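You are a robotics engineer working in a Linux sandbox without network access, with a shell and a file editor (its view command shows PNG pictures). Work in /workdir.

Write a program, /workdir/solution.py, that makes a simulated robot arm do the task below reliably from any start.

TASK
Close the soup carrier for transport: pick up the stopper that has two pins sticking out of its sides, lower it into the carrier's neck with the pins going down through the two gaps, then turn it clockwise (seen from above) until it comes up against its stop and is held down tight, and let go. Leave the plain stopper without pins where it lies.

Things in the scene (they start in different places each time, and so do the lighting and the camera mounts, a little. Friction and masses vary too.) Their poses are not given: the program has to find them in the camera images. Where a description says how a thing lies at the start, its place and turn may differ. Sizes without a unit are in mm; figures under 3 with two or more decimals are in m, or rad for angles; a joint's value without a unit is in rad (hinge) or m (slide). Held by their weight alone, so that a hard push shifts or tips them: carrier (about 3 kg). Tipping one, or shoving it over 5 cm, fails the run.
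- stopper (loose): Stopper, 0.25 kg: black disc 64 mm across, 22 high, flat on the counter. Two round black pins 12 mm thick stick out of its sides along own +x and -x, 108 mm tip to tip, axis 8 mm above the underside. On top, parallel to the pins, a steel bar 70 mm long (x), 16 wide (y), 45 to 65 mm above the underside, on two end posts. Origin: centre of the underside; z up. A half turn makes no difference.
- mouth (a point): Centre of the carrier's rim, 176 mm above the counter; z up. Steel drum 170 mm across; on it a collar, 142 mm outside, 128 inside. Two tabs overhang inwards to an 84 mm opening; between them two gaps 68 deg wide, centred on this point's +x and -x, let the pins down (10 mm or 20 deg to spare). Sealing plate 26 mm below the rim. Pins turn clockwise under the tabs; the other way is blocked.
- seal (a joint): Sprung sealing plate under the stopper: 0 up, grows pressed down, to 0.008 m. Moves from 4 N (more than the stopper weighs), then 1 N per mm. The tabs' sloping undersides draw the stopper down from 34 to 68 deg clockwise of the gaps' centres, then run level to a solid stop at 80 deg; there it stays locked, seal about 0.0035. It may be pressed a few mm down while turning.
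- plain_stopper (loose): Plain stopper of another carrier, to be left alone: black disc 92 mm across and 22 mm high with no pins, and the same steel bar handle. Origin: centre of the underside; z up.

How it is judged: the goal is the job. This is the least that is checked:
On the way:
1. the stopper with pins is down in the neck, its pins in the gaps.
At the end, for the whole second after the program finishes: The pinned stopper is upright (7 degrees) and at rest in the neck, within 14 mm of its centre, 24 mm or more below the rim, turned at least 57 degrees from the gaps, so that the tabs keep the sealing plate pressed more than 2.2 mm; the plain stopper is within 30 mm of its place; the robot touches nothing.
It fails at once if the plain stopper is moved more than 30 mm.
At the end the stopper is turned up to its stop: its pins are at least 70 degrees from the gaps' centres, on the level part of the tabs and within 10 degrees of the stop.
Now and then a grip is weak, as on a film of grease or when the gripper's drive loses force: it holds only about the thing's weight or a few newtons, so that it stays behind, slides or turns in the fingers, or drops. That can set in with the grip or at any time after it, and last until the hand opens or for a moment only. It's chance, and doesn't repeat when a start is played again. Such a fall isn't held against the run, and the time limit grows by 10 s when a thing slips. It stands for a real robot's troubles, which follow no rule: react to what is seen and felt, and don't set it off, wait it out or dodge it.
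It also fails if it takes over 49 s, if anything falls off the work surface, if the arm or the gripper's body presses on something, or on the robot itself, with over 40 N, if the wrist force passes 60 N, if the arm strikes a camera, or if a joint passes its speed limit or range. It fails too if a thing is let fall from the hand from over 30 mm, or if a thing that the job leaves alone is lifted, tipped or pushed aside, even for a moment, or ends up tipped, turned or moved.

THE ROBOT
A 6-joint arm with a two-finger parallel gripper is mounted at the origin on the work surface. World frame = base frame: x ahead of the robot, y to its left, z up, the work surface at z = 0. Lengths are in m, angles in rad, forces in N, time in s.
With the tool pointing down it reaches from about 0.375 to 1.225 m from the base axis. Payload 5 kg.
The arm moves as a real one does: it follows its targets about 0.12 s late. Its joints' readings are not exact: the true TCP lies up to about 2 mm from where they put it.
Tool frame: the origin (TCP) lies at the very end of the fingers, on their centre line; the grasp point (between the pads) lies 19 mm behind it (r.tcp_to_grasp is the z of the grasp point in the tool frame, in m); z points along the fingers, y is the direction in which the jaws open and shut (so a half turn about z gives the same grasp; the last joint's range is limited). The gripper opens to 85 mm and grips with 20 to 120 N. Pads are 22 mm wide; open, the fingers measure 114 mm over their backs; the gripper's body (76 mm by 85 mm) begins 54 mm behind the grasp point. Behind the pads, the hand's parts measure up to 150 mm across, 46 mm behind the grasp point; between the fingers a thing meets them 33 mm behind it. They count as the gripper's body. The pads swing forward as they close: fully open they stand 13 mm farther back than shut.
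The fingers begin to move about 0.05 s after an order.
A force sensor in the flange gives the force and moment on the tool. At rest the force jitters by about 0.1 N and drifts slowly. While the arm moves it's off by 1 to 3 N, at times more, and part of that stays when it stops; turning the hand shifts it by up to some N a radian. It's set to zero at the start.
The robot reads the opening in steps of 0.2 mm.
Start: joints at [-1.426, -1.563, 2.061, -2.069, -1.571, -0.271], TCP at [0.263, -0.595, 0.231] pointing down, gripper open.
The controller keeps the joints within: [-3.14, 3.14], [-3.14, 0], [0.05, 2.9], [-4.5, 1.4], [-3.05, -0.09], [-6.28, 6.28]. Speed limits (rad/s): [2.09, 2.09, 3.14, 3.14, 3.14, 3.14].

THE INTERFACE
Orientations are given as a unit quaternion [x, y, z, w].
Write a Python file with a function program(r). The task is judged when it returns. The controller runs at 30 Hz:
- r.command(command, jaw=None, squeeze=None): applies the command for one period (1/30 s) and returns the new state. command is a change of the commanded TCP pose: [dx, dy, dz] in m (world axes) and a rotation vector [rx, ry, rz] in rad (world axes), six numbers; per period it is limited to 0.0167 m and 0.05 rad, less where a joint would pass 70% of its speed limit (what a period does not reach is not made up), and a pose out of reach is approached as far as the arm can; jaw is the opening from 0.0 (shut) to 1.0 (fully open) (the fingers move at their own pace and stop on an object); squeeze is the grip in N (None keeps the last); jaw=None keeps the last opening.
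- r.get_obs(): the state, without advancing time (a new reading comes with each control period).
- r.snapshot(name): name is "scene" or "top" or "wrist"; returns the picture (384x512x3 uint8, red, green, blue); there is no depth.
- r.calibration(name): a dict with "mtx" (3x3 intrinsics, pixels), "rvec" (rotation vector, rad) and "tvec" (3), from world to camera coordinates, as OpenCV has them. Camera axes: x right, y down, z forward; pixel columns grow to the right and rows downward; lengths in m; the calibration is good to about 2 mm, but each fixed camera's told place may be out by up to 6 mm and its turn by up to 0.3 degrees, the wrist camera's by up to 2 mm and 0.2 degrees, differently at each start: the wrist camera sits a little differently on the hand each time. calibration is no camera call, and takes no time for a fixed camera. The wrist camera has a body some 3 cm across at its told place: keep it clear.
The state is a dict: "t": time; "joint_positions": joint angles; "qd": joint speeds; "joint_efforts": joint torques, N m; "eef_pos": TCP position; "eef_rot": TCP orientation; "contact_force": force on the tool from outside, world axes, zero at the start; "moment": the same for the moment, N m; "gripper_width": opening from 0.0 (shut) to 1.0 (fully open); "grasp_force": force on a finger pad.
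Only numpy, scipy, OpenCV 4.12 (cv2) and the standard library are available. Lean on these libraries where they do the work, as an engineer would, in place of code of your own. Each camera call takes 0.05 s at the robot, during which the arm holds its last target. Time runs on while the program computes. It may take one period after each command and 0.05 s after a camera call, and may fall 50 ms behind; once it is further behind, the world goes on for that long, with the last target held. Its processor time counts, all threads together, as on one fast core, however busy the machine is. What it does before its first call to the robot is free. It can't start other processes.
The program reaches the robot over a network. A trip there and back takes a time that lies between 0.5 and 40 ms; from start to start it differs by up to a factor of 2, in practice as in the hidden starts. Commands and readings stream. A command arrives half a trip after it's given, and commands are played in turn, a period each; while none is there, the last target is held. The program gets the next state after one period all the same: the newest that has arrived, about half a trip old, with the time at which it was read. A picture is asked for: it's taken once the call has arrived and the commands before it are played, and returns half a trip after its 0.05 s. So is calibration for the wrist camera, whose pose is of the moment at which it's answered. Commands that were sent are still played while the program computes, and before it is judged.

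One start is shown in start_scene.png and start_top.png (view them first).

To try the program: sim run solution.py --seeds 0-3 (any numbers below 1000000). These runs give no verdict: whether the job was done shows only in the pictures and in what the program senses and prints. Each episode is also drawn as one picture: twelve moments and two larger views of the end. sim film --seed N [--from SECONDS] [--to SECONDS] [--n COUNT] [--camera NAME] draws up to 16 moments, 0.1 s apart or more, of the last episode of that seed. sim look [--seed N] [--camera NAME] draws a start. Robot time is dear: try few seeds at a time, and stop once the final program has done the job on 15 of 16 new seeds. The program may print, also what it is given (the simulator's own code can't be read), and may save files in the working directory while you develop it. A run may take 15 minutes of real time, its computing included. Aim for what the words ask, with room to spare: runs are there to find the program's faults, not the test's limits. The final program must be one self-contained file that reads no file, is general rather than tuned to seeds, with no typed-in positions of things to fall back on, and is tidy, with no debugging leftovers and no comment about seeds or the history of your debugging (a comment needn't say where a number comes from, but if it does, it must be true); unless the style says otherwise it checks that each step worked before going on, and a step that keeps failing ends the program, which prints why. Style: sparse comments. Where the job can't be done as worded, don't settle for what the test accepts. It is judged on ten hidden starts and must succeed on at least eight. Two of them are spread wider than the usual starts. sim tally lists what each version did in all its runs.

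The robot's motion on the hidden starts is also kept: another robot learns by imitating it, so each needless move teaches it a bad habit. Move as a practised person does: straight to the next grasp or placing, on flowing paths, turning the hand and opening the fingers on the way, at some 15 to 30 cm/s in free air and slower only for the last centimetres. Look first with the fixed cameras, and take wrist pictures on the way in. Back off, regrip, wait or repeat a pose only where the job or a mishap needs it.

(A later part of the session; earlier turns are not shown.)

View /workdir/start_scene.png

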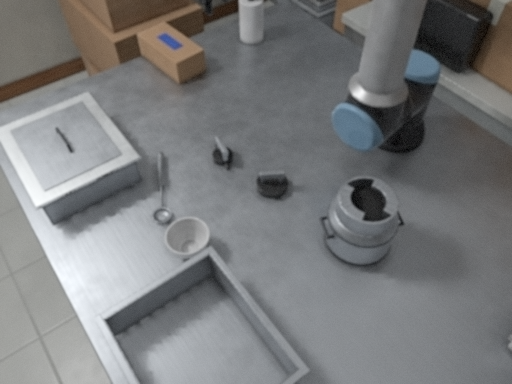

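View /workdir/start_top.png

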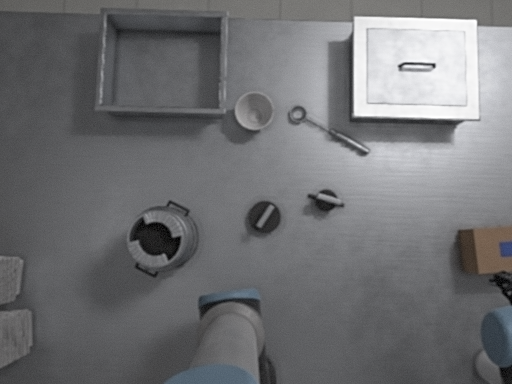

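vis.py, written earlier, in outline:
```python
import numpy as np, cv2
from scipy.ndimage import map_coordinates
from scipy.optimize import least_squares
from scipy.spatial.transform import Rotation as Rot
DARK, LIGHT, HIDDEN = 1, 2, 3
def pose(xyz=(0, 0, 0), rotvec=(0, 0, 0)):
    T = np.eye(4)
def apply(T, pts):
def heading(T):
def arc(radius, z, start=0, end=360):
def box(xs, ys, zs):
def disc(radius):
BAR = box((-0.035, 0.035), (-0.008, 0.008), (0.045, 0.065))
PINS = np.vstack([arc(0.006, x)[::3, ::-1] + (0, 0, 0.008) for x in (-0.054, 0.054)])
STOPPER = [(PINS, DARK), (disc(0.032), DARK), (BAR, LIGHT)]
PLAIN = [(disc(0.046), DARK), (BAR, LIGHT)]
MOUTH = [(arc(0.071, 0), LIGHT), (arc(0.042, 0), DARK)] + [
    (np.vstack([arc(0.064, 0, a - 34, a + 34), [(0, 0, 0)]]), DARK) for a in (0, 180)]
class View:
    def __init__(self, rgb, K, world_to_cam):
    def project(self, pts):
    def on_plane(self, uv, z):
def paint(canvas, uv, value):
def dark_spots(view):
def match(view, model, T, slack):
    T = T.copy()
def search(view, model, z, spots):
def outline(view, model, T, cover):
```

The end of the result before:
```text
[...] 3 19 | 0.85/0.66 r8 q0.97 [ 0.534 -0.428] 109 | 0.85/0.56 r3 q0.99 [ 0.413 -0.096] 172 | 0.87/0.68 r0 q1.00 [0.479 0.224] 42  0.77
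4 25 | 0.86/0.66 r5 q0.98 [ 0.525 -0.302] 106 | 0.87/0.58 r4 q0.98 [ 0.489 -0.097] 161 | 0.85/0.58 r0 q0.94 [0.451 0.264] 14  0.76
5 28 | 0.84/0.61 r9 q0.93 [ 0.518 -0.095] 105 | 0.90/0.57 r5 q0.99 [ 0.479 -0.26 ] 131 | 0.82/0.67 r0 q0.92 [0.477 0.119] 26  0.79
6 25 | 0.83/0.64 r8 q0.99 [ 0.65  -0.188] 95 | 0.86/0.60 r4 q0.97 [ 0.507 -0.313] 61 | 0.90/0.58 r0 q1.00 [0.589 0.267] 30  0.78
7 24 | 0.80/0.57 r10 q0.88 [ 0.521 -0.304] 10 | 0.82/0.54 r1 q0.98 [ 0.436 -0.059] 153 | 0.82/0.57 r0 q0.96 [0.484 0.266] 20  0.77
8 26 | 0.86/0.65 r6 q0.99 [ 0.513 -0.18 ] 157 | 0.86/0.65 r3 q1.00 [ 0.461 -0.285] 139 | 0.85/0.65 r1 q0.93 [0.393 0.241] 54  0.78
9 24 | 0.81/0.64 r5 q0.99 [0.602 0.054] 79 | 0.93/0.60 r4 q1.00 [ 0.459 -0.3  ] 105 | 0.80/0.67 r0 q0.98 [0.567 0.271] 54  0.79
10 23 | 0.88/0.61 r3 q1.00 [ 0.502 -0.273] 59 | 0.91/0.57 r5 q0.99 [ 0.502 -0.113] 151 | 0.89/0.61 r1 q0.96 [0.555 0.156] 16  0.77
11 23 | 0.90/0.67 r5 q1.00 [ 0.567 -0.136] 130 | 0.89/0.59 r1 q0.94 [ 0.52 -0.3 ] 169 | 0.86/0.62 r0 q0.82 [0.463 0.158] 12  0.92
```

```bash
cd /workdir; cat vis.py > p1.py; cat >> p1.py <<'E'

import pickle
DT=1/30
def wrap(a,p=np.pi): return (a+p/2)%p-p/2
def program(r):
    log=[];pics=[]
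    o=r.get_obs()
    c=r.calibration('top');v=View(r.snapshot('top'),c['mtx'],pose(c['tvec'],c['rvec']))
    key=int(abs(c['tvec'][0])*1e7)
    s=dark_spots(v); s=[u for u in s if 0.3<np.hypot(*v.on_plane(u,0)[:2])<1.0]
    S,M=[fit(v,m,search(v,m,z,s[:12])[0][1],[.005,.005,1e-5,1e-5,1e-5,.2],(3,2,2))[1] for m,z in((STOPPER,0),(MOUTH,RIM_Z))]
    c=r.calibration('wrist');o=r.get_obs()
    def tcp(o): return pose(o['eef_pos'],Rot.from_quat(o['eef_rot']).as_rotvec())
    HE=pose(c['tvec'],c['rvec'])@tcp(o);K=c['mtx']
    cur=np.r_[o['eef_pos'],heading(tcp(o))]
    def step(d,**k):
        o=r.command([d[0],d[1],d[2],0,0,d[3]],**k);cur[:]+=d;log.append((dict(o),cur.copy()));return o
    def shot(name,still):
        a=r.get_obs();im=r.snapshot('wrist');b=r.get_obs()
        cal=r.calibration('wrist') if still else None
        pics.append((name,im,a,b,cal));return View(im,K,HE@np.linalg.inv(tcp(b)))
    def go(g,T,shots=(),**k):
        n=int(T*30);d=np.array(g)-cur;u=np.linspace(0,1,n+1);s=np.diff(u**3*(10-15*u+6*u*u))
        for i,f in enumerate(s):
            step(d*f,**k)
            if i in shots: shot('mv',False)
    def wait(n,**k):
        for _ in range(n):step(np.zeros(4),**k)
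    y=cur[3]+wrap(heading(S)-cur[3])
    go([*S[:2,3],.14,y],2.2,shots=(35,45),jaw=.55);wait(10)
    q,S2=fit(shot('hover',True),STOPPER,S,[.01,.01,1e-3,1e-5,1e-5,.1],(12,6,3,2))
    print(q,S[:3,3],S2[:3,3],heading(S),heading(S2))
    y=cur[3]+wrap(heading(S2)-cur[3])
    go([*S2[:2,3],.036,y],1,shots=(12,));wait(5);shot('open',True)
    wait(20,jaw=0,squeeze=80);shot('shut',True)
    go([*S2[:2,3],.27,y],1.3,shots=(12,))
    y=cur[3]+wrap(heading(M)-cur[3])
    go([*M[:2,3],.27,y],2,shots=(35,45));wait(10)
    H=np.linalg.inv(tcp(r.get_obs()))
    v=shot('mouth',True)
    q,M2=fit(v,MOUTH,M,[.01,.01,1e-3,1e-5,1e-5,.1],(14,6,3,2))
    print(q,M[:3,3],M2[:3,3],heading(M),heading(M2))
    y=cur[3]+wrap(heading(M2)-cur[3])
    go([*M2[:2,3],.225,y],.7);wait(5);shot('above',True)
    go([*M2[:2,3],.192,y],.7);wait(5)
    f0=r.get_obs()['contact_force'][2]
    while cur[2]>.1815 and r.get_obs()['contact_force'][2]-f0<15: step(np.array([0,0,-.0004,0]))
    wait(8);shot('in',True)
    m0=r.get_obs()['moment'][2]
    while y-cur[3]<np.radians(88) and abs(r.get_obs()['moment'][2]-m0)<.8: step(np.array([0,0,0,-.025 if y-cur[3]<1.2 else -.006]))
    wait(10);shot('turned',True)
    wait(15,jaw=.55);shot('rel',True)
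    go(cur+[0,0,.07,0],.8);wait(5);shot('end',True)
    pickle.dump(dict(log=log,pics=pics,HE=HE,K=K,S=S,M=M,S2=S2,M2=M2),open(f'data/p1_{key}.pkl','wb'));print(key)
E
sim run p1.py --seeds 0-1
```

```text
seed 0: stopped at 10.59 s: the force at the wrist passed 60 N (10.59 s, 0.4 s of it while the program computed)
  peaks (forces smoothed over 0.04 s; joint_speed as a share of its limit): {'wrist_N': 66.68, 'joint_speed': 0.41}
  printed:
    0.7012987012987013 [ 5.97239012e-01 -3.92353224e-01 -5.25538896e-09] [ 5.93184725e-01 -3.92324732e-01 -5.35450370e-04] 2.8843759977587884 2.904343516859946
    0.5555555555555556 [0.4279448  0.20374909 0.17599998] [0.4227912  0.20219587 0.17624386] 0.1612130779560768 0.17783066942093517
seed 1: stopped at 10.81 s: the force at the wrist passed 60 N (10.81 s, 0.38 s of it while the program computed)
  peaks (forces smoothed over 0.04 s; joint_speed as a share of its limit): {'wrist_N': 61.39, 'joint_speed': 0.4}
  printed:
    0.7197452229299363 [ 5.70210994e-01 -3.80705885e-01 -6.62468082e-09] [ 0.57606964 -0.38892348 -0.00061872] 2.7274974938545227 2.7704134327154732
    0.5527950310559007 [0.51611548 0.20858233 0.17599998] [0.52049713 0.20103243 0.1760584 ] 1.0781733881792748 1.106332879551835
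seed 0 drawn, picture: /workdir/pics/film_16_0.png
seed 1 drawn, picture: /workdir/pics/film_16_1.png
2 run
```

View /workdir/pics/film_16_0.png

```bash
cd /workdir; sim film --seed 0 --from 3 --to 10.6 --n 16 --camera wrist
```

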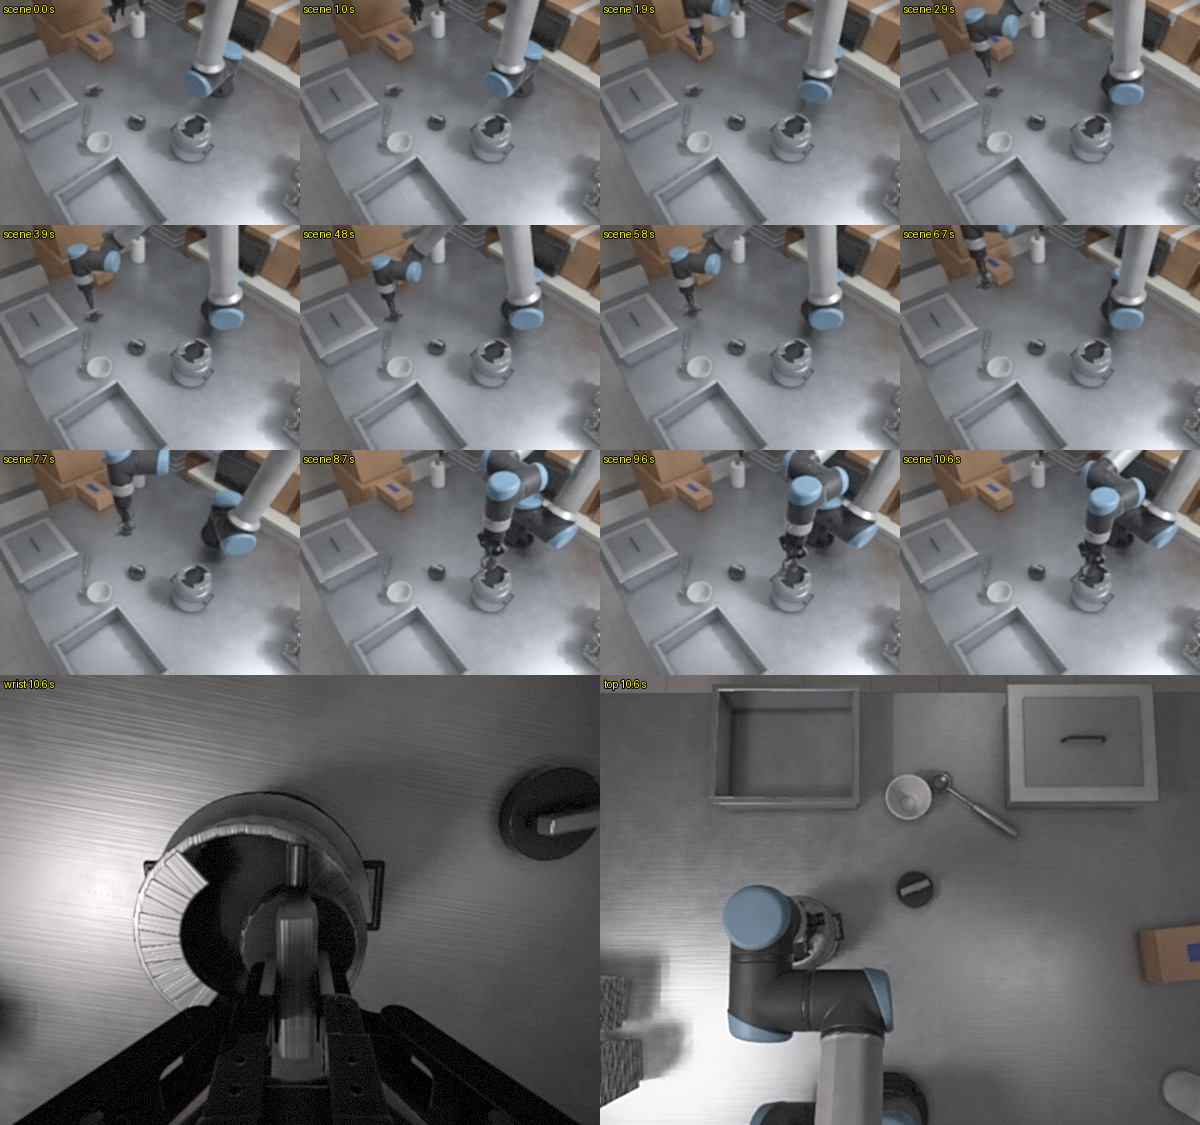

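```text
picture: /workdir/pics/part_0_0.png
```

```bash
cd /workdir; python3 - <<'E'
s=open('p1.py').read()
s=s.replace("go([*M[:2,3],.27,y],2,shots=(35,45))","go([*M[:2,3],.27,y],3.2,shots=(60,75))")
s=s.replace("            step(d*f,**k)\n","            if np.linalg.norm(step(d*f,**k)['contact_force'])>20: print('hit');break\n")
open('p1.py','w').write(s)
E
sim run p1.py --seeds 0-1
```

```text
seed 0: ran (20.46 s, 0.55 s of it while the program computed)
  peaks (forces smoothed over 0.04 s; joint_speed as a share of its limit): {'wrist_N': 7.54, 'joint_speed': 0.29}
  printed:
    0.7402597402597403 [ 5.97239012e-01 -3.92353224e-01 -5.25538896e-09] [ 5.93322705e-01 -3.92331861e-01 -5.50720937e-04] 2.8843759977587884 2.905877129466551
    0.6273291925465838 [0.4279448  0.20374909 0.17599998] [0.42313709 0.20252012 0.17583363] 0.1612130779560768 0.17388396869282535
    246384
seed 1: ran (20.59 s, 0.46 s of it while the program computed)
  peaks (forces smoothed over 0.04 s; joint_speed as a share of its limit): {'wrist_N': 7.88, 'joint_speed': 0.28}
  printed:
    0.7133757961783439 [ 5.70210994e-01 -3.80705885e-01 -6.62468082e-09] [ 0.57613652 -0.388887   -0.00063763] 2.7274974938545227 2.769645435611612
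    0.56875 [0.51611548 0.20858233 0.17599998] [0.52073947 0.20106912 0.17607127] 1.0781733881792748 1.1175296265493133
    31787
seed 0 drawn, picture: /workdir/pics/film_18_0.png
seed 1 drawn, picture: /workdir/pics/film_18_1.png
2 run
```

```bash
cd /workdir; cat > t2.py <<'E'
import pickle,sys
from vis import *
np.set_printoptions(precision=3,suppress=True,linewidth=200)
d=pickle.load(open(f'data/p1_{sys.argv[1]}.pkl','rb'))
def tcp(o): return pose(o['eef_pos'],Rot.from_quat(o['eef_rot']).as_rotvec())
T=[]
for n,im,a,b,c in d['pics']:
    print(n,a['t'],b['t'],a['eef_pos'],b['eef_pos'], None if c is None else (pose(c['tvec'],c['rvec'])@tcp(b)-d['HE'])[:3,3]*1000)
    im=(255*(im/255)**.6).astype(np.uint8)[...,::-1].copy();cv2.putText(im,n,(5,20),0,.7,(0,255,255));T.append(im)
T+=[T[0]*0]*(16-len(T))
cv2.imwrite('m.png',np.vstack([np.hstack(T[i:i+4]) for i in range(0,16,4)]))
for i,(o,c) in enumerate(d['log']):
    if (o['t']>12.3 and i%2==0) or i%8==0 or (4.6<o['t']<6 and i%2==0): print(f"{o['t']:.2f} z {o['eef_pos'][2]*1e3:.1f} err",((o['eef_pos']-c[:3])*1e3).round(1),f"yaw {np.degrees(heading(tcp(o))-heading(d['M2']))%180:.1f} {np.degrees(c[3]-heading(d['M2']))%180:.1f}",o['contact_force'].round(1),o['moment'].round(2),f"w {o['gripper_width']*85:.1f} g {o['grasp_force']:.0f}")
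E
python3 t2.py 246384
```

View /workdir/m.png

```text
mv 1.825 1.8917 [ 0.422 -0.499  0.188] [ 0.441 -0.487  0.183] None
mv 2.225 2.2917 [ 0.512 -0.444  0.163] [ 0.527 -0.435  0.159] None
hover 3.2917 3.3583 [ 0.597 -0.392  0.14 ] [ 0.597 -0.392  0.14 ] [-0.019 -0.014  0.001]
mv 3.8083 3.875 [ 0.597 -0.393  0.121] [ 0.596 -0.393  0.111] None
open 4.6083 4.675 [ 0.593 -0.392  0.036] [ 0.593 -0.392  0.036] [ 0.004 -0.001  0.001]
shut 5.3583 5.425 [ 0.593 -0.392  0.036] [ 0.593 -0.392  0.036] [-0.03   0.008  0.004]
mv 5.875 5.9417 [ 0.593 -0.392  0.058] [ 0.593 -0.392  0.071] None
mv 8.8417 8.9083 [0.482 0.01  0.27 ] [0.476 0.031 0.27 ] None
mv 9.4083 9.4833 [0.445 0.143 0.27 ] [0.441 0.156 0.27 ] None
mouth 10.4833 10.55 [0.428 0.204 0.27 ] [0.428 0.204 0.27 ] [-0.002 -0.016 -0.002]
above 11.4333 11.5 [0.423 0.202 0.225] [0.423 0.202 0.225] [-0.004 -0.019 -0.031]
in 13.55 13.6167 [0.423 0.203 0.181] [0.423 0.203 0.181] [-0.005 -0.012 -0.002]
turned 17.4333 17.5 [0.424 0.203 0.182] [0.424 0.203 0.182] [ 0.    -0.017  0.012]
rel 18.0167 18.0833 [0.423 0.203 0.181] [0.423 0.202 0.181] [-0.004 -0.025 -0.007]
end 19.0667 19.1333 [0.423 0.203 0.251] [0.423 0.203 0.251] [-0.021 -0.009 -0.006]
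0.66 z 231.3 err [-0. -0.  0.] yaw 103.9 103.9 [-0.2  0.  -0. ] [ 0.01 -0.    0.  ] w 85.0 g 0
0.93 z 230.9 err [-5.  -3.1  1.4] yaw 104.2 104.9 [-0.6 -0.3 -0.3] [-0.04  0.05  0.01] w 53.9 g 0
1.19 z 225.9 err [-17.3 -10.6   4.8] yaw 107.0 109.6 [-1.3 -0.6  0.2] [-0.05  0.12  0.  ] w 46.8 g 0
1.46 z 213.7 err [-29.3 -18.    8.1] yaw 113.8 118.3 [-1.7 -0.7 -0.7] [-0.03  0.1  -0.  ] w 46.8 g 0
1.73 z 195.5 err [-35.6 -22.    9.8] yaw 124.1 129.6 [-1.9  0.7 -0.5] [-0.02  0.11  0.02] w 46.8 g 0
2.06 z 174.4 err [-31.5 -19.4   8.7] yaw 136.0 140.8 [-3.7 -0.8  0.5] [-0.09  0.21  0.03] w 46.8 g 0
2.39 z 155.4 err [-19.2 -11.6   5.2] yaw 146.6 149.6 [-5.  -1.8 -0.5] [-0.11  0.28  0.04] w 46.8 g 0
2.66 z 145.1 err [-11.9  -7.3   3.3] yaw 152.4 154.2 [-3.6 -0.6 -0.1] [0.   0.07 0.03] w 46.8 g 0
2.92 z 140.4 err [-1.7 -1.   0.4] yaw 155.0 155.3 [-3.3 -1.1 -0.3] [-0.01  0.09  0.04] w 46.8 g 0
3.19 z 140.0 err [-0. -0.  0.] yaw 155.3 155.3 [-4.  -1.3 -0.4] [-0.05  0.15  0.04] w 46.8 g 0
3.54 z 139.7 err [ 0.2 -0.   3.4] yaw 155.3 155.3 [-4.  -1.2  0.1] [-0.05  0.14  0.03] w 46.8 g 0
3.81 z 121.4 err [ 1.  -0.2 20.6] yaw 155.5 155.8 [-3.9 -1.3  0.4] [-0.04  0.14  0.03] w 46.8 g 0
4.14 z 74.2 err [ 1.  -0.2 21.2] yaw 156.1 156.3 [-4.3 -2.2 -0.3] [-0.01  0.12  0.02] w 46.8 g 0
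4.41 z 40.3 err [0.  0.2 4.2] yaw 156.5 156.5 [-4.3 -0.5 -0.4] [-0.04  0.13  0.04] w 46.8 g 0
4.61 z 36.1 err [-0.1  0.1  0.1] yaw 156.5 156.5 [-4.4 -1.   0.5] [-0.03  0.12  0.03] w 46.8 g 0
4.76 z 36.0 err [ 0. -0.  0.] yaw 156.5 156.5 [-4.2 -1.   0.2] [-0.03  0.13  0.04] w 46.8 g 0
4.83 z 36.0 err [ 0.  0. -0.] yaw 156.5 156.5 [-4.4 -1.   0.3] [-0.04  0.14  0.02] w 38.4 g 0
4.89 z 36.0 err [-0.  0. -0.] yaw 156.5 156.5 [-4.  -1.   0.1] [-0.02  0.13  0.03] w 28.7 g 0
4.96 z 36.0 err [-0. -0. -0.] yaw 156.5 156.5 [-4.2 -1.   0.4] [-0.03  0.13  0.04] w 18.5 g 0
5.03 z 36.2 err [ 0.1 -0.2  0.2] yaw 156.5 156.5 [-3.8 -0.6  1.5] [-0.01 -0.    0.02] w 14.7 g 79
5.09 z 36.2 err [ 0.2 -0.1  0.2] yaw 156.5 156.5 [-3.7 -0.6  2.3] [-0.07  0.04  0.03] w 14.7 g 79
5.16 z 36.2 err [ 0.1 -0.1  0.2] yaw 156.5 156.5 [-4.1 -0.9  2.3] [-0.05  0.04  0.03] w 14.7 g 79
5.22 z 36.2 err [ 0.1 -0.1  0.2] yaw 156.5 156.5 [-3.8 -0.6  2.2] [-0.05  0.04  0.04] w 14.7 g 79
5.29 z 36.2 err [ 0.1 -0.1  0.2] yaw 156.5 156.5 [-4.  -0.8  2.6] [-0.07  0.02  0.03] w 14.7 g 79
5.36 z 36.2 err [ 0.2 -0.1  0.2] yaw 156.5 156.5 [-3.9 -0.7  2.8] [-0.06  0.02  0.04] w 14.7 g 79
5.51 z 36.2 err [ 0.2 -0.1 -0.1] yaw 156.5 156.5 [-3.8 -0.8  2.5] [-0.08  0.03  0.03] w 14.7 g 79
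5.58 z 36.2 err [ 0.1 -0.1 -1.9] yaw 156.5 156.5 [-3.7 -1.4 -1.4] [-0.19  0.03  0.03] w 14.7 g 78
5.64 z 36.8 err [-0.2  0.1 -5.9] yaw 156.5 156.5 [-4.4 -1.  -3.6] [-0.03  0.16  0.01] w 14.7 g 78
5.71 z 39.1 err [ -0.3   0.3 -11.4] yaw 156.5 156.5 [-3.8 -1.7 -3.9] [-0.05  0.13  0.02] w 14.7 g 78
5.78 z 44.1 err [ -0.4   0.3 -17.7] yaw 156.5 156.5 [-4.1 -1.4 -4.3] [-0.04  0.15  0.03] w 14.7 g 78
5.84 z 52.3 err [ -0.4   0.4 -24.3] yaw 156.5 156.5 [-3.4 -1.6 -5.1] [-0.04  0.14  0.02] w 14.7 g 78
5.97 z 76.5 err [  0.1  -0.1 -17.9] yaw 156.5 156.5 [-3.7 -1.5  0.6] [-0.06  0.1   0.03] w 14.7 g 78
6.24 z 138.1 err [ -0.1   0.1 -42.7] yaw 156.5 156.5 [-5.1 -0.9 -3.6] [-0.05  0.13  0.04] w 14.7 g 78
6.51 z 221.2 err [  0.2  -0.2 -29.1] yaw 156.5 156.5 [-5.9 -1.6 -2.6] [-0.03  0.14  0.04] w 14.7 g 78
6.78 z 265.0 err [ 0.1 -0.1 -4.9] yaw 156.5 156.5 [-4.4 -1.4 -2.3] [-0.03  0.15  0.03] w 14.7 g 78
7.04 z 269.7 err [ 0.4 -1.5 -0.3] yaw 156.6 156.6 [-4.2 -1.  -3.2] [-0.08  0.14  0.02] w 14.7 g 78
7.31 z 269.7 err [ 2.5 -9.3 -0.3] yaw 156.8 157.2 [-3.6 -2.  -3.2] [-0.14  0.11  0.02] w 14.7 g 78
7.58 z 269.7 err [  5.5 -20.2  -0.3] yaw 157.9 158.6 [-3.6 -1.8 -3.6] [-0.16  0.12  0.03] w 14.7 g 78
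7.84 z 269.8 err [  8.6 -31.   -0.2] yaw 159.8 161.0 [-3.6 -2.  -2.6] [-0.15  0.12  0.04] w 14.7 g 78
8.11 z 269.9 err [ 11.1 -39.3  -0.1] yaw 162.5 164.0 [-4.3 -2.5 -2.4] [-0.14  0.14  0.03] w 14.7 g 78
8.38 z 269.9 err [ 12.4 -43.6  -0.1] yaw 165.8 167.5 [-4.9 -3.2 -3.3] [-0.07  0.14  0.03] w 14.7 g 78
8.64 z 269.9 err [ 12.4 -43.2  -0.1] yaw 169.3 171.0 [-5.  -3.9 -3.3] [-0.05  0.16  0.04] w 14.7 g 78
8.97 z 269.8 err [  7.1 -25.6  -0.2] yaw 173.2 174.1 [-4.8 -4.4 -2.4] [-0.2   0.14  0.05] w 14.7 g 78
9.24 z 269.8 err [  8.3 -29.3  -0.2] yaw 175.5 176.7 [-5.1 -2.  -3.5] [-0.02  0.17  0.05] w 14.7 g 78
9.58 z 269.8 err [  3.7 -13.8  -0.2] yaw 177.8 178.3 [-4.7 -3.9 -2.9] [-0.25  0.11  0.04] w 14.7 g 78
9.85 z 269.8 err [ 2.  -7.9 -0.2] yaw 178.8 179.1 [-5.  -2.3 -2.3] [-0.02  0.18  0.04] w 14.7 g 78
10.12 z 269.7 err [ 0.1 -1.1 -0.3] yaw 179.2 179.3 [-4.7 -2.7 -2.9] [-0.04  0.17  0.05] w 14.7 g 78
10.38 z 269.7 err [-0.2 -0.  -0.3] yaw 179.3 179.3 [-5.3 -3.  -2.9] [-0.1   0.16  0.05] w 14.7 g 78
10.73 z 269.4 err [0.3 0.1 3.5] yaw 179.3 179.3 [-5.  -3.1 -2.8] [-0.09  0.16  0.05] w 14.7 g 78
11.00 z 252.1 err [ 1.5  0.4 14.3] yaw 179.6 179.8 [-4.7 -2.6 -2.9] [-0.08  0.16  0.04] w 14.7 g 78
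11.27 z 227.6 err [-0.   0.   2.6] yaw 180.0 0.0 [-5.7 -2.6 -3.2] [-0.09  0.19  0.05] w 14.7 g 78
11.62 z 224.8 err [-0.2 -0.   0.5] yaw 0.0 0.0 [-5.6 -2.5 -2.8] [-0.07  0.16  0.05] w 14.7 g 78
11.88 z 216.9 err [-0.  -0.   9.9] yaw 0.0 0.0 [-5.5 -3.1 -2.4] [-0.06  0.18  0.06] w 14.7 g 78
12.15 z 196.7 err [-0.3 -0.   4.5] yaw 0.0 0.0 [-4.7 -2.7 -3.3] [-0.07  0.16  0.05] w 14.7 g 78
12.35 z 191.9 err [-0.3 -0.  -0.1] yaw 0.0 0.0 [-5.2 -2.4 -2.8] [-0.07  0.18  0.06] w 14.7 g 78
12.42 z 191.8 err [-0.3 -0.   0.2] yaw 0.0 0.0 [-5.7 -2.4 -2.8] [-0.06  0.17  0.07] w 14.7 g 78
12.48 z 191.7 err [-0.2 -0.   0.9] yaw 0.0 0.0 [-5.4 -2.3 -2. ] [-0.06  0.17  0.06] w 14.7 g 78
12.55 z 191.2 err [-0.2 -0.   1.2] yaw 0.0 0.0 [-5.4 -2.4 -2.1] [-0.06  0.16  0.04] w 14.7 g 78
12.62 z 190.5 err [-0.2 -0.   1.3] yaw 0.0 0.0 [-5.2 -2.4 -2.2] [-0.07  0.16  0.04] w 14.7 g 78
12.68 z 189.7 err [-0.2 -0.   1.3] yaw 0.0 0.0 [-5.3 -2.5 -2.7] [-0.07  0.17  0.05] w 14.7 g 78
12.75 z 188.9 err [-0.2 -0.   1.3] yaw 0.0 0.0 [-5.7 -2.6 -2.1] [-0.06  0.17  0.04] w 14.7 g 78
12.82 z 188.1 err [-0.2 -0.   1.3] yaw 0.0 0.0 [-5.2 -2.5 -2.9] [-0.08  0.15  0.04] w 14.7 g 78
12.88 z 187.3 err [-0.2 -0.   1.3] yaw 0.0 0.0 [-5.2 -2.4 -2.3] [-0.08  0.16  0.04] w 14.7 g 78
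12.95 z 186.5 err [-0.2 -0.   1.3] yaw 0.0 0.0 [-5.5 -2.8 -2.5] [-0.07  0.16  0.04] w 14.7 g 78
13.02 z 185.8 err [-0.2 -0.   1.4] yaw 0.0 0.0 [-7.  -2.8  1.6] [-0.12  0.82  0.06] w 14.7 g 78
13.08 z 185.0 err [-0.1 -0.   1.4] yaw 0.0 0.0 [-7.7 -2.7  2.6] [-0.15  0.98  0.06] w 14.7 g 79
13.15 z 184.3 err [-0.1 -0.   1.5] yaw 0.0 0.0 [-8.1 -3.   3. ] [-0.16  1.13  0.03] w 14.7 g 79
13.22 z 183.5 err [-0.1  0.   1.5] yaw 0.0 0.0 [-9.1 -3.   4. ] [-0.19  1.25  0.04] w 14.7 g 79
13.28 z 182.7 err [-0.1  0.   1.5] yaw 0.0 0.0 [-9.7 -3.4  4.5] [-0.23  1.4   0.05] w 14.7 g 79
13.35 z 182.0 err [-0.1  0.   0.8] yaw 0.0 0.0 [-9.9 -3.2  5.4] [-0.21  1.5   0.07] w 14.7 g 79
13.42 z 181.5 err [-0.1  0.   0.3] yaw 0.0 0.0 [-10.3  -2.9   5.7] [-0.22  1.55  0.06] w 14.7 g 79
13.48 z 181.3 err [-0.1  0.   0.1] yaw 0.0 0.0 [-10.8  -2.8   5.7] [-0.24  1.62  0.04] w 14.7 g 79
13.55 z 181.3 err [-0.1 -0.   0.1] yaw 0.0 0.0 [-10.7  -3.1   5.9] [-0.22  1.64  0.05] w 14.7 g 79
13.70 z 181.3 err [-0.1 -0.   0.1] yaw 179.9 177.1 [-9.8 -2.6  5.7] [-0.12  1.43  0.08] w 14.7 g 79
13.77 z 181.4 err [0.1 0.  0.2] yaw 178.8 174.3 [-6.5 -1.7  6.2] [0.1  0.41 0.11] w 14.7 g 79
13.83 z 181.6 err [0.3 0.1 0.4] yaw 176.5 171.4 [-6.2 -2.4  5.4] [-0.02  0.19  0.14] w 14.7 g 79
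13.90 z 181.6 err [0.4 0.  0.4] yaw 173.9 168.5 [-5.8 -2.1  5.7] [-0.02  0.16  0.14] w 14.7 g 79
13.97 z 181.6 err [0.4 0.  0.4] yaw 171.1 165.7 [-5.8 -1.8  6. ] [-0.02  0.14  0.13] w 14.7 g 79
14.03 z 181.6 err [0.4 0.  0.4] yaw 168.3 162.8 [-5.2 -1.1  5.6] [0.02 0.12 0.13] w 14.7 g 79
14.10 z 181.6 err [0.4 0.  0.4] yaw 165.4 159.9 [-5.1 -1.   6.3] [0.01 0.11 0.12] w 14.7 g 79
14.17 z 181.6 err [0.4 0.  0.4] yaw 162.6 157.1 [-4.6 -0.7  5.9] [0.03 0.1  0.12] w 14.7 g 79
14.23 z 181.6 err [0.4 0.  0.4] yaw 159.7 154.2 [-4.7 -1.1  5.4] [0.05 0.09 0.13] w 14.7 g 79
14.30 z 181.6 err [0.4 0.  0.4] yaw 156.8 151.4 [-4.1 -0.5  5.4] [0.04 0.09 0.14] w 14.7 g 79
14.37 z 181.6 err [0.4 0.  0.4] yaw 154.0 148.5 [-4.3 -0.6  5.4] [0.09 0.07 0.12] w 14.7 g 79
14.43 z 181.6 err [0.4 0.  0.4] yaw 151.1 145.6 [-3.8 -0.9  4.4] [0.06 0.05 0.11] w 14.7 g 79
14.50 z 181.6 err [0.4 0.  0.4] yaw 148.2 142.8 [-3.5  0.2  5.7] [0.09 0.05 0.12] w 14.7 g 79
14.57 z 181.6 err [0.4 0.  0.4] yaw 145.4 139.9 [-3.4 -0.7  5.7] [0.12 0.06 0.12] w 14.7 g 79
14.63 z 181.6 err [0.4 0.  0.4] yaw 142.5 137.0 [-3.3 -0.6  4.9] [0.14 0.04 0.11] w 14.7 g 79
14.70 z 181.6 err [0.4 0.  0.4] yaw 139.7 134.2 [-3.   0.1  5.2] [0.19 0.04 0.11] w 14.7 g 79
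14.77 z 181.6 err [0.4 0.1 0.4] yaw 136.8 131.3 [-2.6  0.7  5.9] [0.24 0.04 0.1 ] w 14.7 g 79
14.83 z 181.6 err [0.4 0.1 0.4] yaw 133.9 128.4 [-3.4  0.5  5. ] [0.24 0.02 0.1 ] w 14.7 g 79
14.90 z 181.6 err [0.4 0.1 0.4] yaw 131.1 125.6 [-3.   0.3  5.1] [0.3 0.  0.1] w 14.7 g 79
14.97 z 181.6 err [0.4 0.1 0.4] yaw 128.2 122.7 [-2.7  0.9  5.7] [0.3  0.01 0.1 ] w 14.7 g 79
15.03 z 181.6 err [0.4 0.1 0.4] yaw 125.3 119.8 [-2.1  0.7  5.3] [ 0.35 -0.02  0.08] w 14.7 g 79
15.10 z 181.6 err [0.4 0.1 0.4] yaw 122.5 117.0 [-1.8  1.9  5.8] [ 0.39 -0.03  0.09] w 14.7 g 79
15.17 z 181.6 err [0.4 0.1 0.4] yaw 119.6 114.1 [-2.2  1.7  5.4] [ 0.41 -0.06  0.1 ] w 14.7 g 79
15.23 z 181.6 err [0.4 0.1 0.4] yaw 116.7 111.2 [-0.8  1.1  5. ] [ 0.46 -0.08  0.09] w 14.7 g 79
15.30 z 181.7 err [0.4 0.1 0.5] yaw 113.9 110.6 [-1.   1.4  5. ] [ 0.47 -0.1   0.09] w 14.7 g 79
15.37 z 181.6 err [0.4 0.1 0.4] yaw 111.9 109.9 [-0.9  1.6  4.9] [ 0.5  -0.1   0.09] w 14.7 g 79
15.43 z 181.6 err [0.4 0.1 0.4] yaw 110.8 109.2 [-0.7  1.6  5.1] [ 0.49 -0.1   0.09] w 14.7 g 79
15.50 z 181.6 err [0.4 0.1 0.4] yaw 109.9 108.5 [-0.5  1.3  5.3] [ 0.52 -0.11  0.09] w 14.7 g 79
15.57 z 181.6 err [0.4 0.1 0.4] yaw 109.2 107.8 [-0.4  1.5  5.1] [ 0.5  -0.14  0.08] w 14.7 g 79
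15.63 z 181.6 err [0.4 0.1 0.4] yaw 108.5 107.1 [-0.   1.6  5.1] [ 0.51 -0.15  0.1 ] w 14.7 g 79
15.70 z 181.7 err [0.4 0.1 0.5] yaw 107.8 106.4 [-0.3  1.8  5.4] [ 0.53 -0.16  0.1 ] w 14.7 g 79
15.77 z 181.7 err [0.4 0.1 0.5] yaw 107.1 105.7 [-0.   1.6  5.4] [ 0.54 -0.16  0.09] w 14.7 g 79
15.83 z 181.7 err [0.4 0.1 0.5] yaw 106.4 105.1 [-0.2  2.1  5.3] [ 0.53 -0.16  0.09] w 14.7 g 79
15.90 z 181.6 err [0.4 0.1 0.4] yaw 105.7 104.4 [-0.1  1.9  5.1] [ 0.55 -0.17  0.09] w 14.7 g 79
15.97 z 181.6 err [0.4 0.1 0.4] yaw 105.0 103.7 [-0.   2.1  5. ] [ 0.56 -0.17  0.09] w 14.7 g 79
16.03 z 181.6 err [0.4 0.1 0.4] yaw 104.3 103.0 [0.2 1.7 5.5] [ 0.56 -0.19  0.08] w 14.7 g 79
16.10 z 181.7 err [0.4 0.1 0.5] yaw 103.6 102.3 [0.6 2.  5.5] [ 0.56 -0.2   0.14] w 14.7 g 79
16.17 z 181.6 err [0.4 0.1 0.4] yaw 102.9 101.6 [0.4 1.5 5.1] [ 0.52 -0.27  0.37] w 14.7 g 79
16.23 z 181.6 err [0.4 0.1 0.4] yaw 102.3 100.9 [0.2 0.6 5.2] [ 0.19 -0.17  0.38] w 14.7 g 79
16.30 z 181.6 err [0.4 0.  0.4] yaw 101.6 100.2 [ 0.3 -0.1  5.1] [ 0.12 -0.14  0.39] w 14.7 g 79
16.37 z 181.6 err [0.4 0.1 0.4] yaw 100.9 99.6 [-0.  -0.3  5.6] [ 0.08 -0.12  0.4 ] w 14.7 g 79
16.43 z 181.7 err [0.4 0.  0.5] yaw 100.2 98.9 [-0.3 -0.6  5.6] [ 0.09 -0.14  0.38] w 14.7 g 79
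16.50 z 181.7 err [0.4 0.  0.5] yaw 99.5 98.2 [0.4 0.2 5.1] [ 0.09 -0.15  0.4 ] w 14.7 g 79
16.57 z 181.7 err [0.4 0.  0.5] yaw 98.8 97.5 [0.6 0.4 5.4] [ 0.08 -0.17  0.4 ] w 14.7 g 79
16.63 z 181.6 err [0.4 0.  0.4] yaw 98.1 96.8 [ 0.3 -0.   5.3] [ 0.08 -0.16  0.39] w 14.7 g 79
16.70 z 181.6 err [0.4 0.  0.4] yaw 97.4 96.1 [0.2 0.2 5.2] [ 0.08 -0.15  0.4 ] w 14.7 g 79
16.77 z 181.6 err [0.4 0.  0.4] yaw 96.8 95.4 [ 0.1 -0.2  5.2] [ 0.09 -0.17  0.39] w 14.7 g 79
16.83 z 181.7 err [0.4 0.  0.5] yaw 96.1 94.7 [0.5 0.2 5.1] [ 0.07 -0.17  0.4 ] w 14.7 g 79
16.90 z 181.6 err [0.4 0.  0.4] yaw 95.4 94.1 [1.1 0.1 5.5] [ 0.06 -0.17  0.41] w 14.7 g 79
16.97 z 181.7 err [0.4 0.  0.5] yaw 94.7 93.4 [ 0.4 -0.6  5.2] [ 0.06 -0.15  0.4 ] w 14.7 g 79
17.03 z 181.7 err [0.4 0.  0.5] yaw 94.0 92.7 [ 0.6 -0.3  5.9] [ 0.08 -0.17  0.39] w 14.7 g 79
17.10 z 181.7 err [0.4 0.  0.5] yaw 93.3 92.0 [1.1 0.2 5.7] [ 0.08 -0.17  0.4 ] w 14.7 g 79
17.17 z 181.6 err [0.4 0.  0.4] yaw 92.6 92.0 [ 0.7 -0.2  5.7] [ 0.08 -0.19  0.37] w 14.7 g 79
17.23 z 181.6 err [0.4 0.  0.4] yaw 92.2 92.0 [ 0.7 -0.6  5.7] [ 0.07 -0.17  0.39] w 14.7 g 79
17.30 z 181.6 err [0.4 0.  0.4] yaw 92.1 92.0 [ 0.5 -0.5  5.3] [ 0.06 -0.19  0.39] w 14.7 g 79
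17.37 z 181.6 err [0.4 0.1 0.4] yaw 92.0 92.0 [ 0.7 -0.2  5.2] [ 0.05 -0.18  0.38] w 14.7 g 79
17.43 z 181.7 err [0.4 0.  0.5] yaw 92.0 92.0 [ 0.9 -0.4  5.1] [ 0.06 -0.18  0.4 ] w 14.7 g 79
17.58 z 181.6 err [0.4 0.  0.4] yaw 92.0 92.0 [ 0.6 -0.2  5.5] [ 0.07 -0.18  0.39] w 14.7 g 79
17.65 z 181.4 err [0.2 0.  0.2] yaw 92.0 92.0 [ 0.6 -0.4 -0.3] [-0.   -0.02  0.  ] w 23.1 g 0
17.72 z 181.2 err [ 0. -0.  0.] yaw 92.0 92.0 [ 0.3  0.4 -0.1] [-0.01 -0.03 -0.  ] w 32.8 g 0
17.78 z 181.2 err [0. 0. 0.] yaw 92.0 92.0 [ 0.8 -0.4  0.2] [-0.01 -0.03 -0.  ] w 42.8 g 0
17.85 z 181.2 err [ 0. -0.  0.] yaw 92.0 92.0 [ 0.6 -0.1 -0.5] [-0.   -0.04 -0.01] w 46.8 g 0
17.92 z 181.2 err [-0.  0. -0.] yaw 92.0 92.0 [ 0.6 -0.2  0.3] [ 0.   -0.05 -0.01] w 46.8 g 0
17.98 z 181.2 err [ 0. -0.  0.] yaw 92.0 92.0 [ 0.7 -0.2 -0.1] [ 0.01 -0.04  0.01] w 46.8 g 0
18.13 z 181.2 err [ 0. -0. -0.] yaw 92.0 92.0 [ 0.7 -0.1  0.4] [ 0.01 -0.04 -0.01] w 46.8 g 0
18.20 z 181.2 err [ 0.  -0.  -1.1] yaw 92.0 92.0 [ 0.7 -0.2 -0.2] [-0.   -0.05  0.  ] w 46.8 g 0
18.27 z 181.6 err [-0.1 -0.  -4.1] yaw 92.0 92.0 [ 0.7 -0.1 -0.7] [ 0.   -0.04 -0.01] w 46.8 g 0
18.33 z 183.3 err [-0.1 -0.  -8.6] yaw 92.0 92.0 [ 1.1 -0.7 -0.8] [-0.01 -0.03 -0.01] w 46.8 g 0
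18.40 z 187.1 err [ -0.2  -0.  -13.4] yaw 92.0 92.0 [ 1.1 -0.1 -1.2] [-0.   -0.03  0.  ] w 46.8 g 0
18.47 z 193.4 err [ -0.2  -0.  -17.3] yaw 92.0 92.0 [ 1.1 -0.2 -1.9] [-0.01 -0.04  0.01] w 46.8 g 0
18.53 z 201.9 err [ -0.1  -0.  -19.7] yaw 92.0 92.0 [ 0.6 -0.2 -0.4] [ 0.01 -0.05 -0.  ] w 46.8 g 0
18.60 z 212.0 err [ -0.  -0. -20.] yaw 92.0 92.0 [-0.2  0.4 -0.6] [ 0.   -0.04  0.01] w 46.8 g 0
18.67 z 222.4 err [  0.1  -0.  -18.1] yaw 92.0 92.0 [ 0.6 -0.4 -0.9] [ 0.02 -0.04  0.01] w 46.8 g 0
18.73 z 232.2 err [  0.2   0.  -14.5] yaw 92.0 92.0 [0.9 0.2 0.5] [ 0.02 -0.02 -0.01] w 46.8 g 0
18.80 z 240.3 err [ 0.2  0.  -9.8] yaw 92.0 92.0 [0.8 0.5 0.3] [ 0.   -0.02 -0.02] w 46.8 g 0
18.87 z 246.1 err [ 0.3  0.  -5. ] yaw 92.0 92.0 [0.9 0.2 0.2] [-0.01 -0.05 -0.02] w 46.8 g 0
18.93 z 249.4 err [ 0.3  0.  -1.8] yaw 92.0 92.0 [ 1.2 -0.1 -0.2] [ 0.   -0.05 -0.  ] w 46.8 g 0
19.00 z 250.8 err [ 0.2  0.  -0.4] yaw 92.0 92.0 [ 0.7 -0.9 -0.2] [-0.   -0.04  0.01] w 46.8 g 0
19.07 z 251.1 err [ 0.1 -0.  -0.1] yaw 92.0 92.0 [ 0.9 -0.3 -0.6] [ 0.01 -0.05 -0.02] w 46.8 g 0
```

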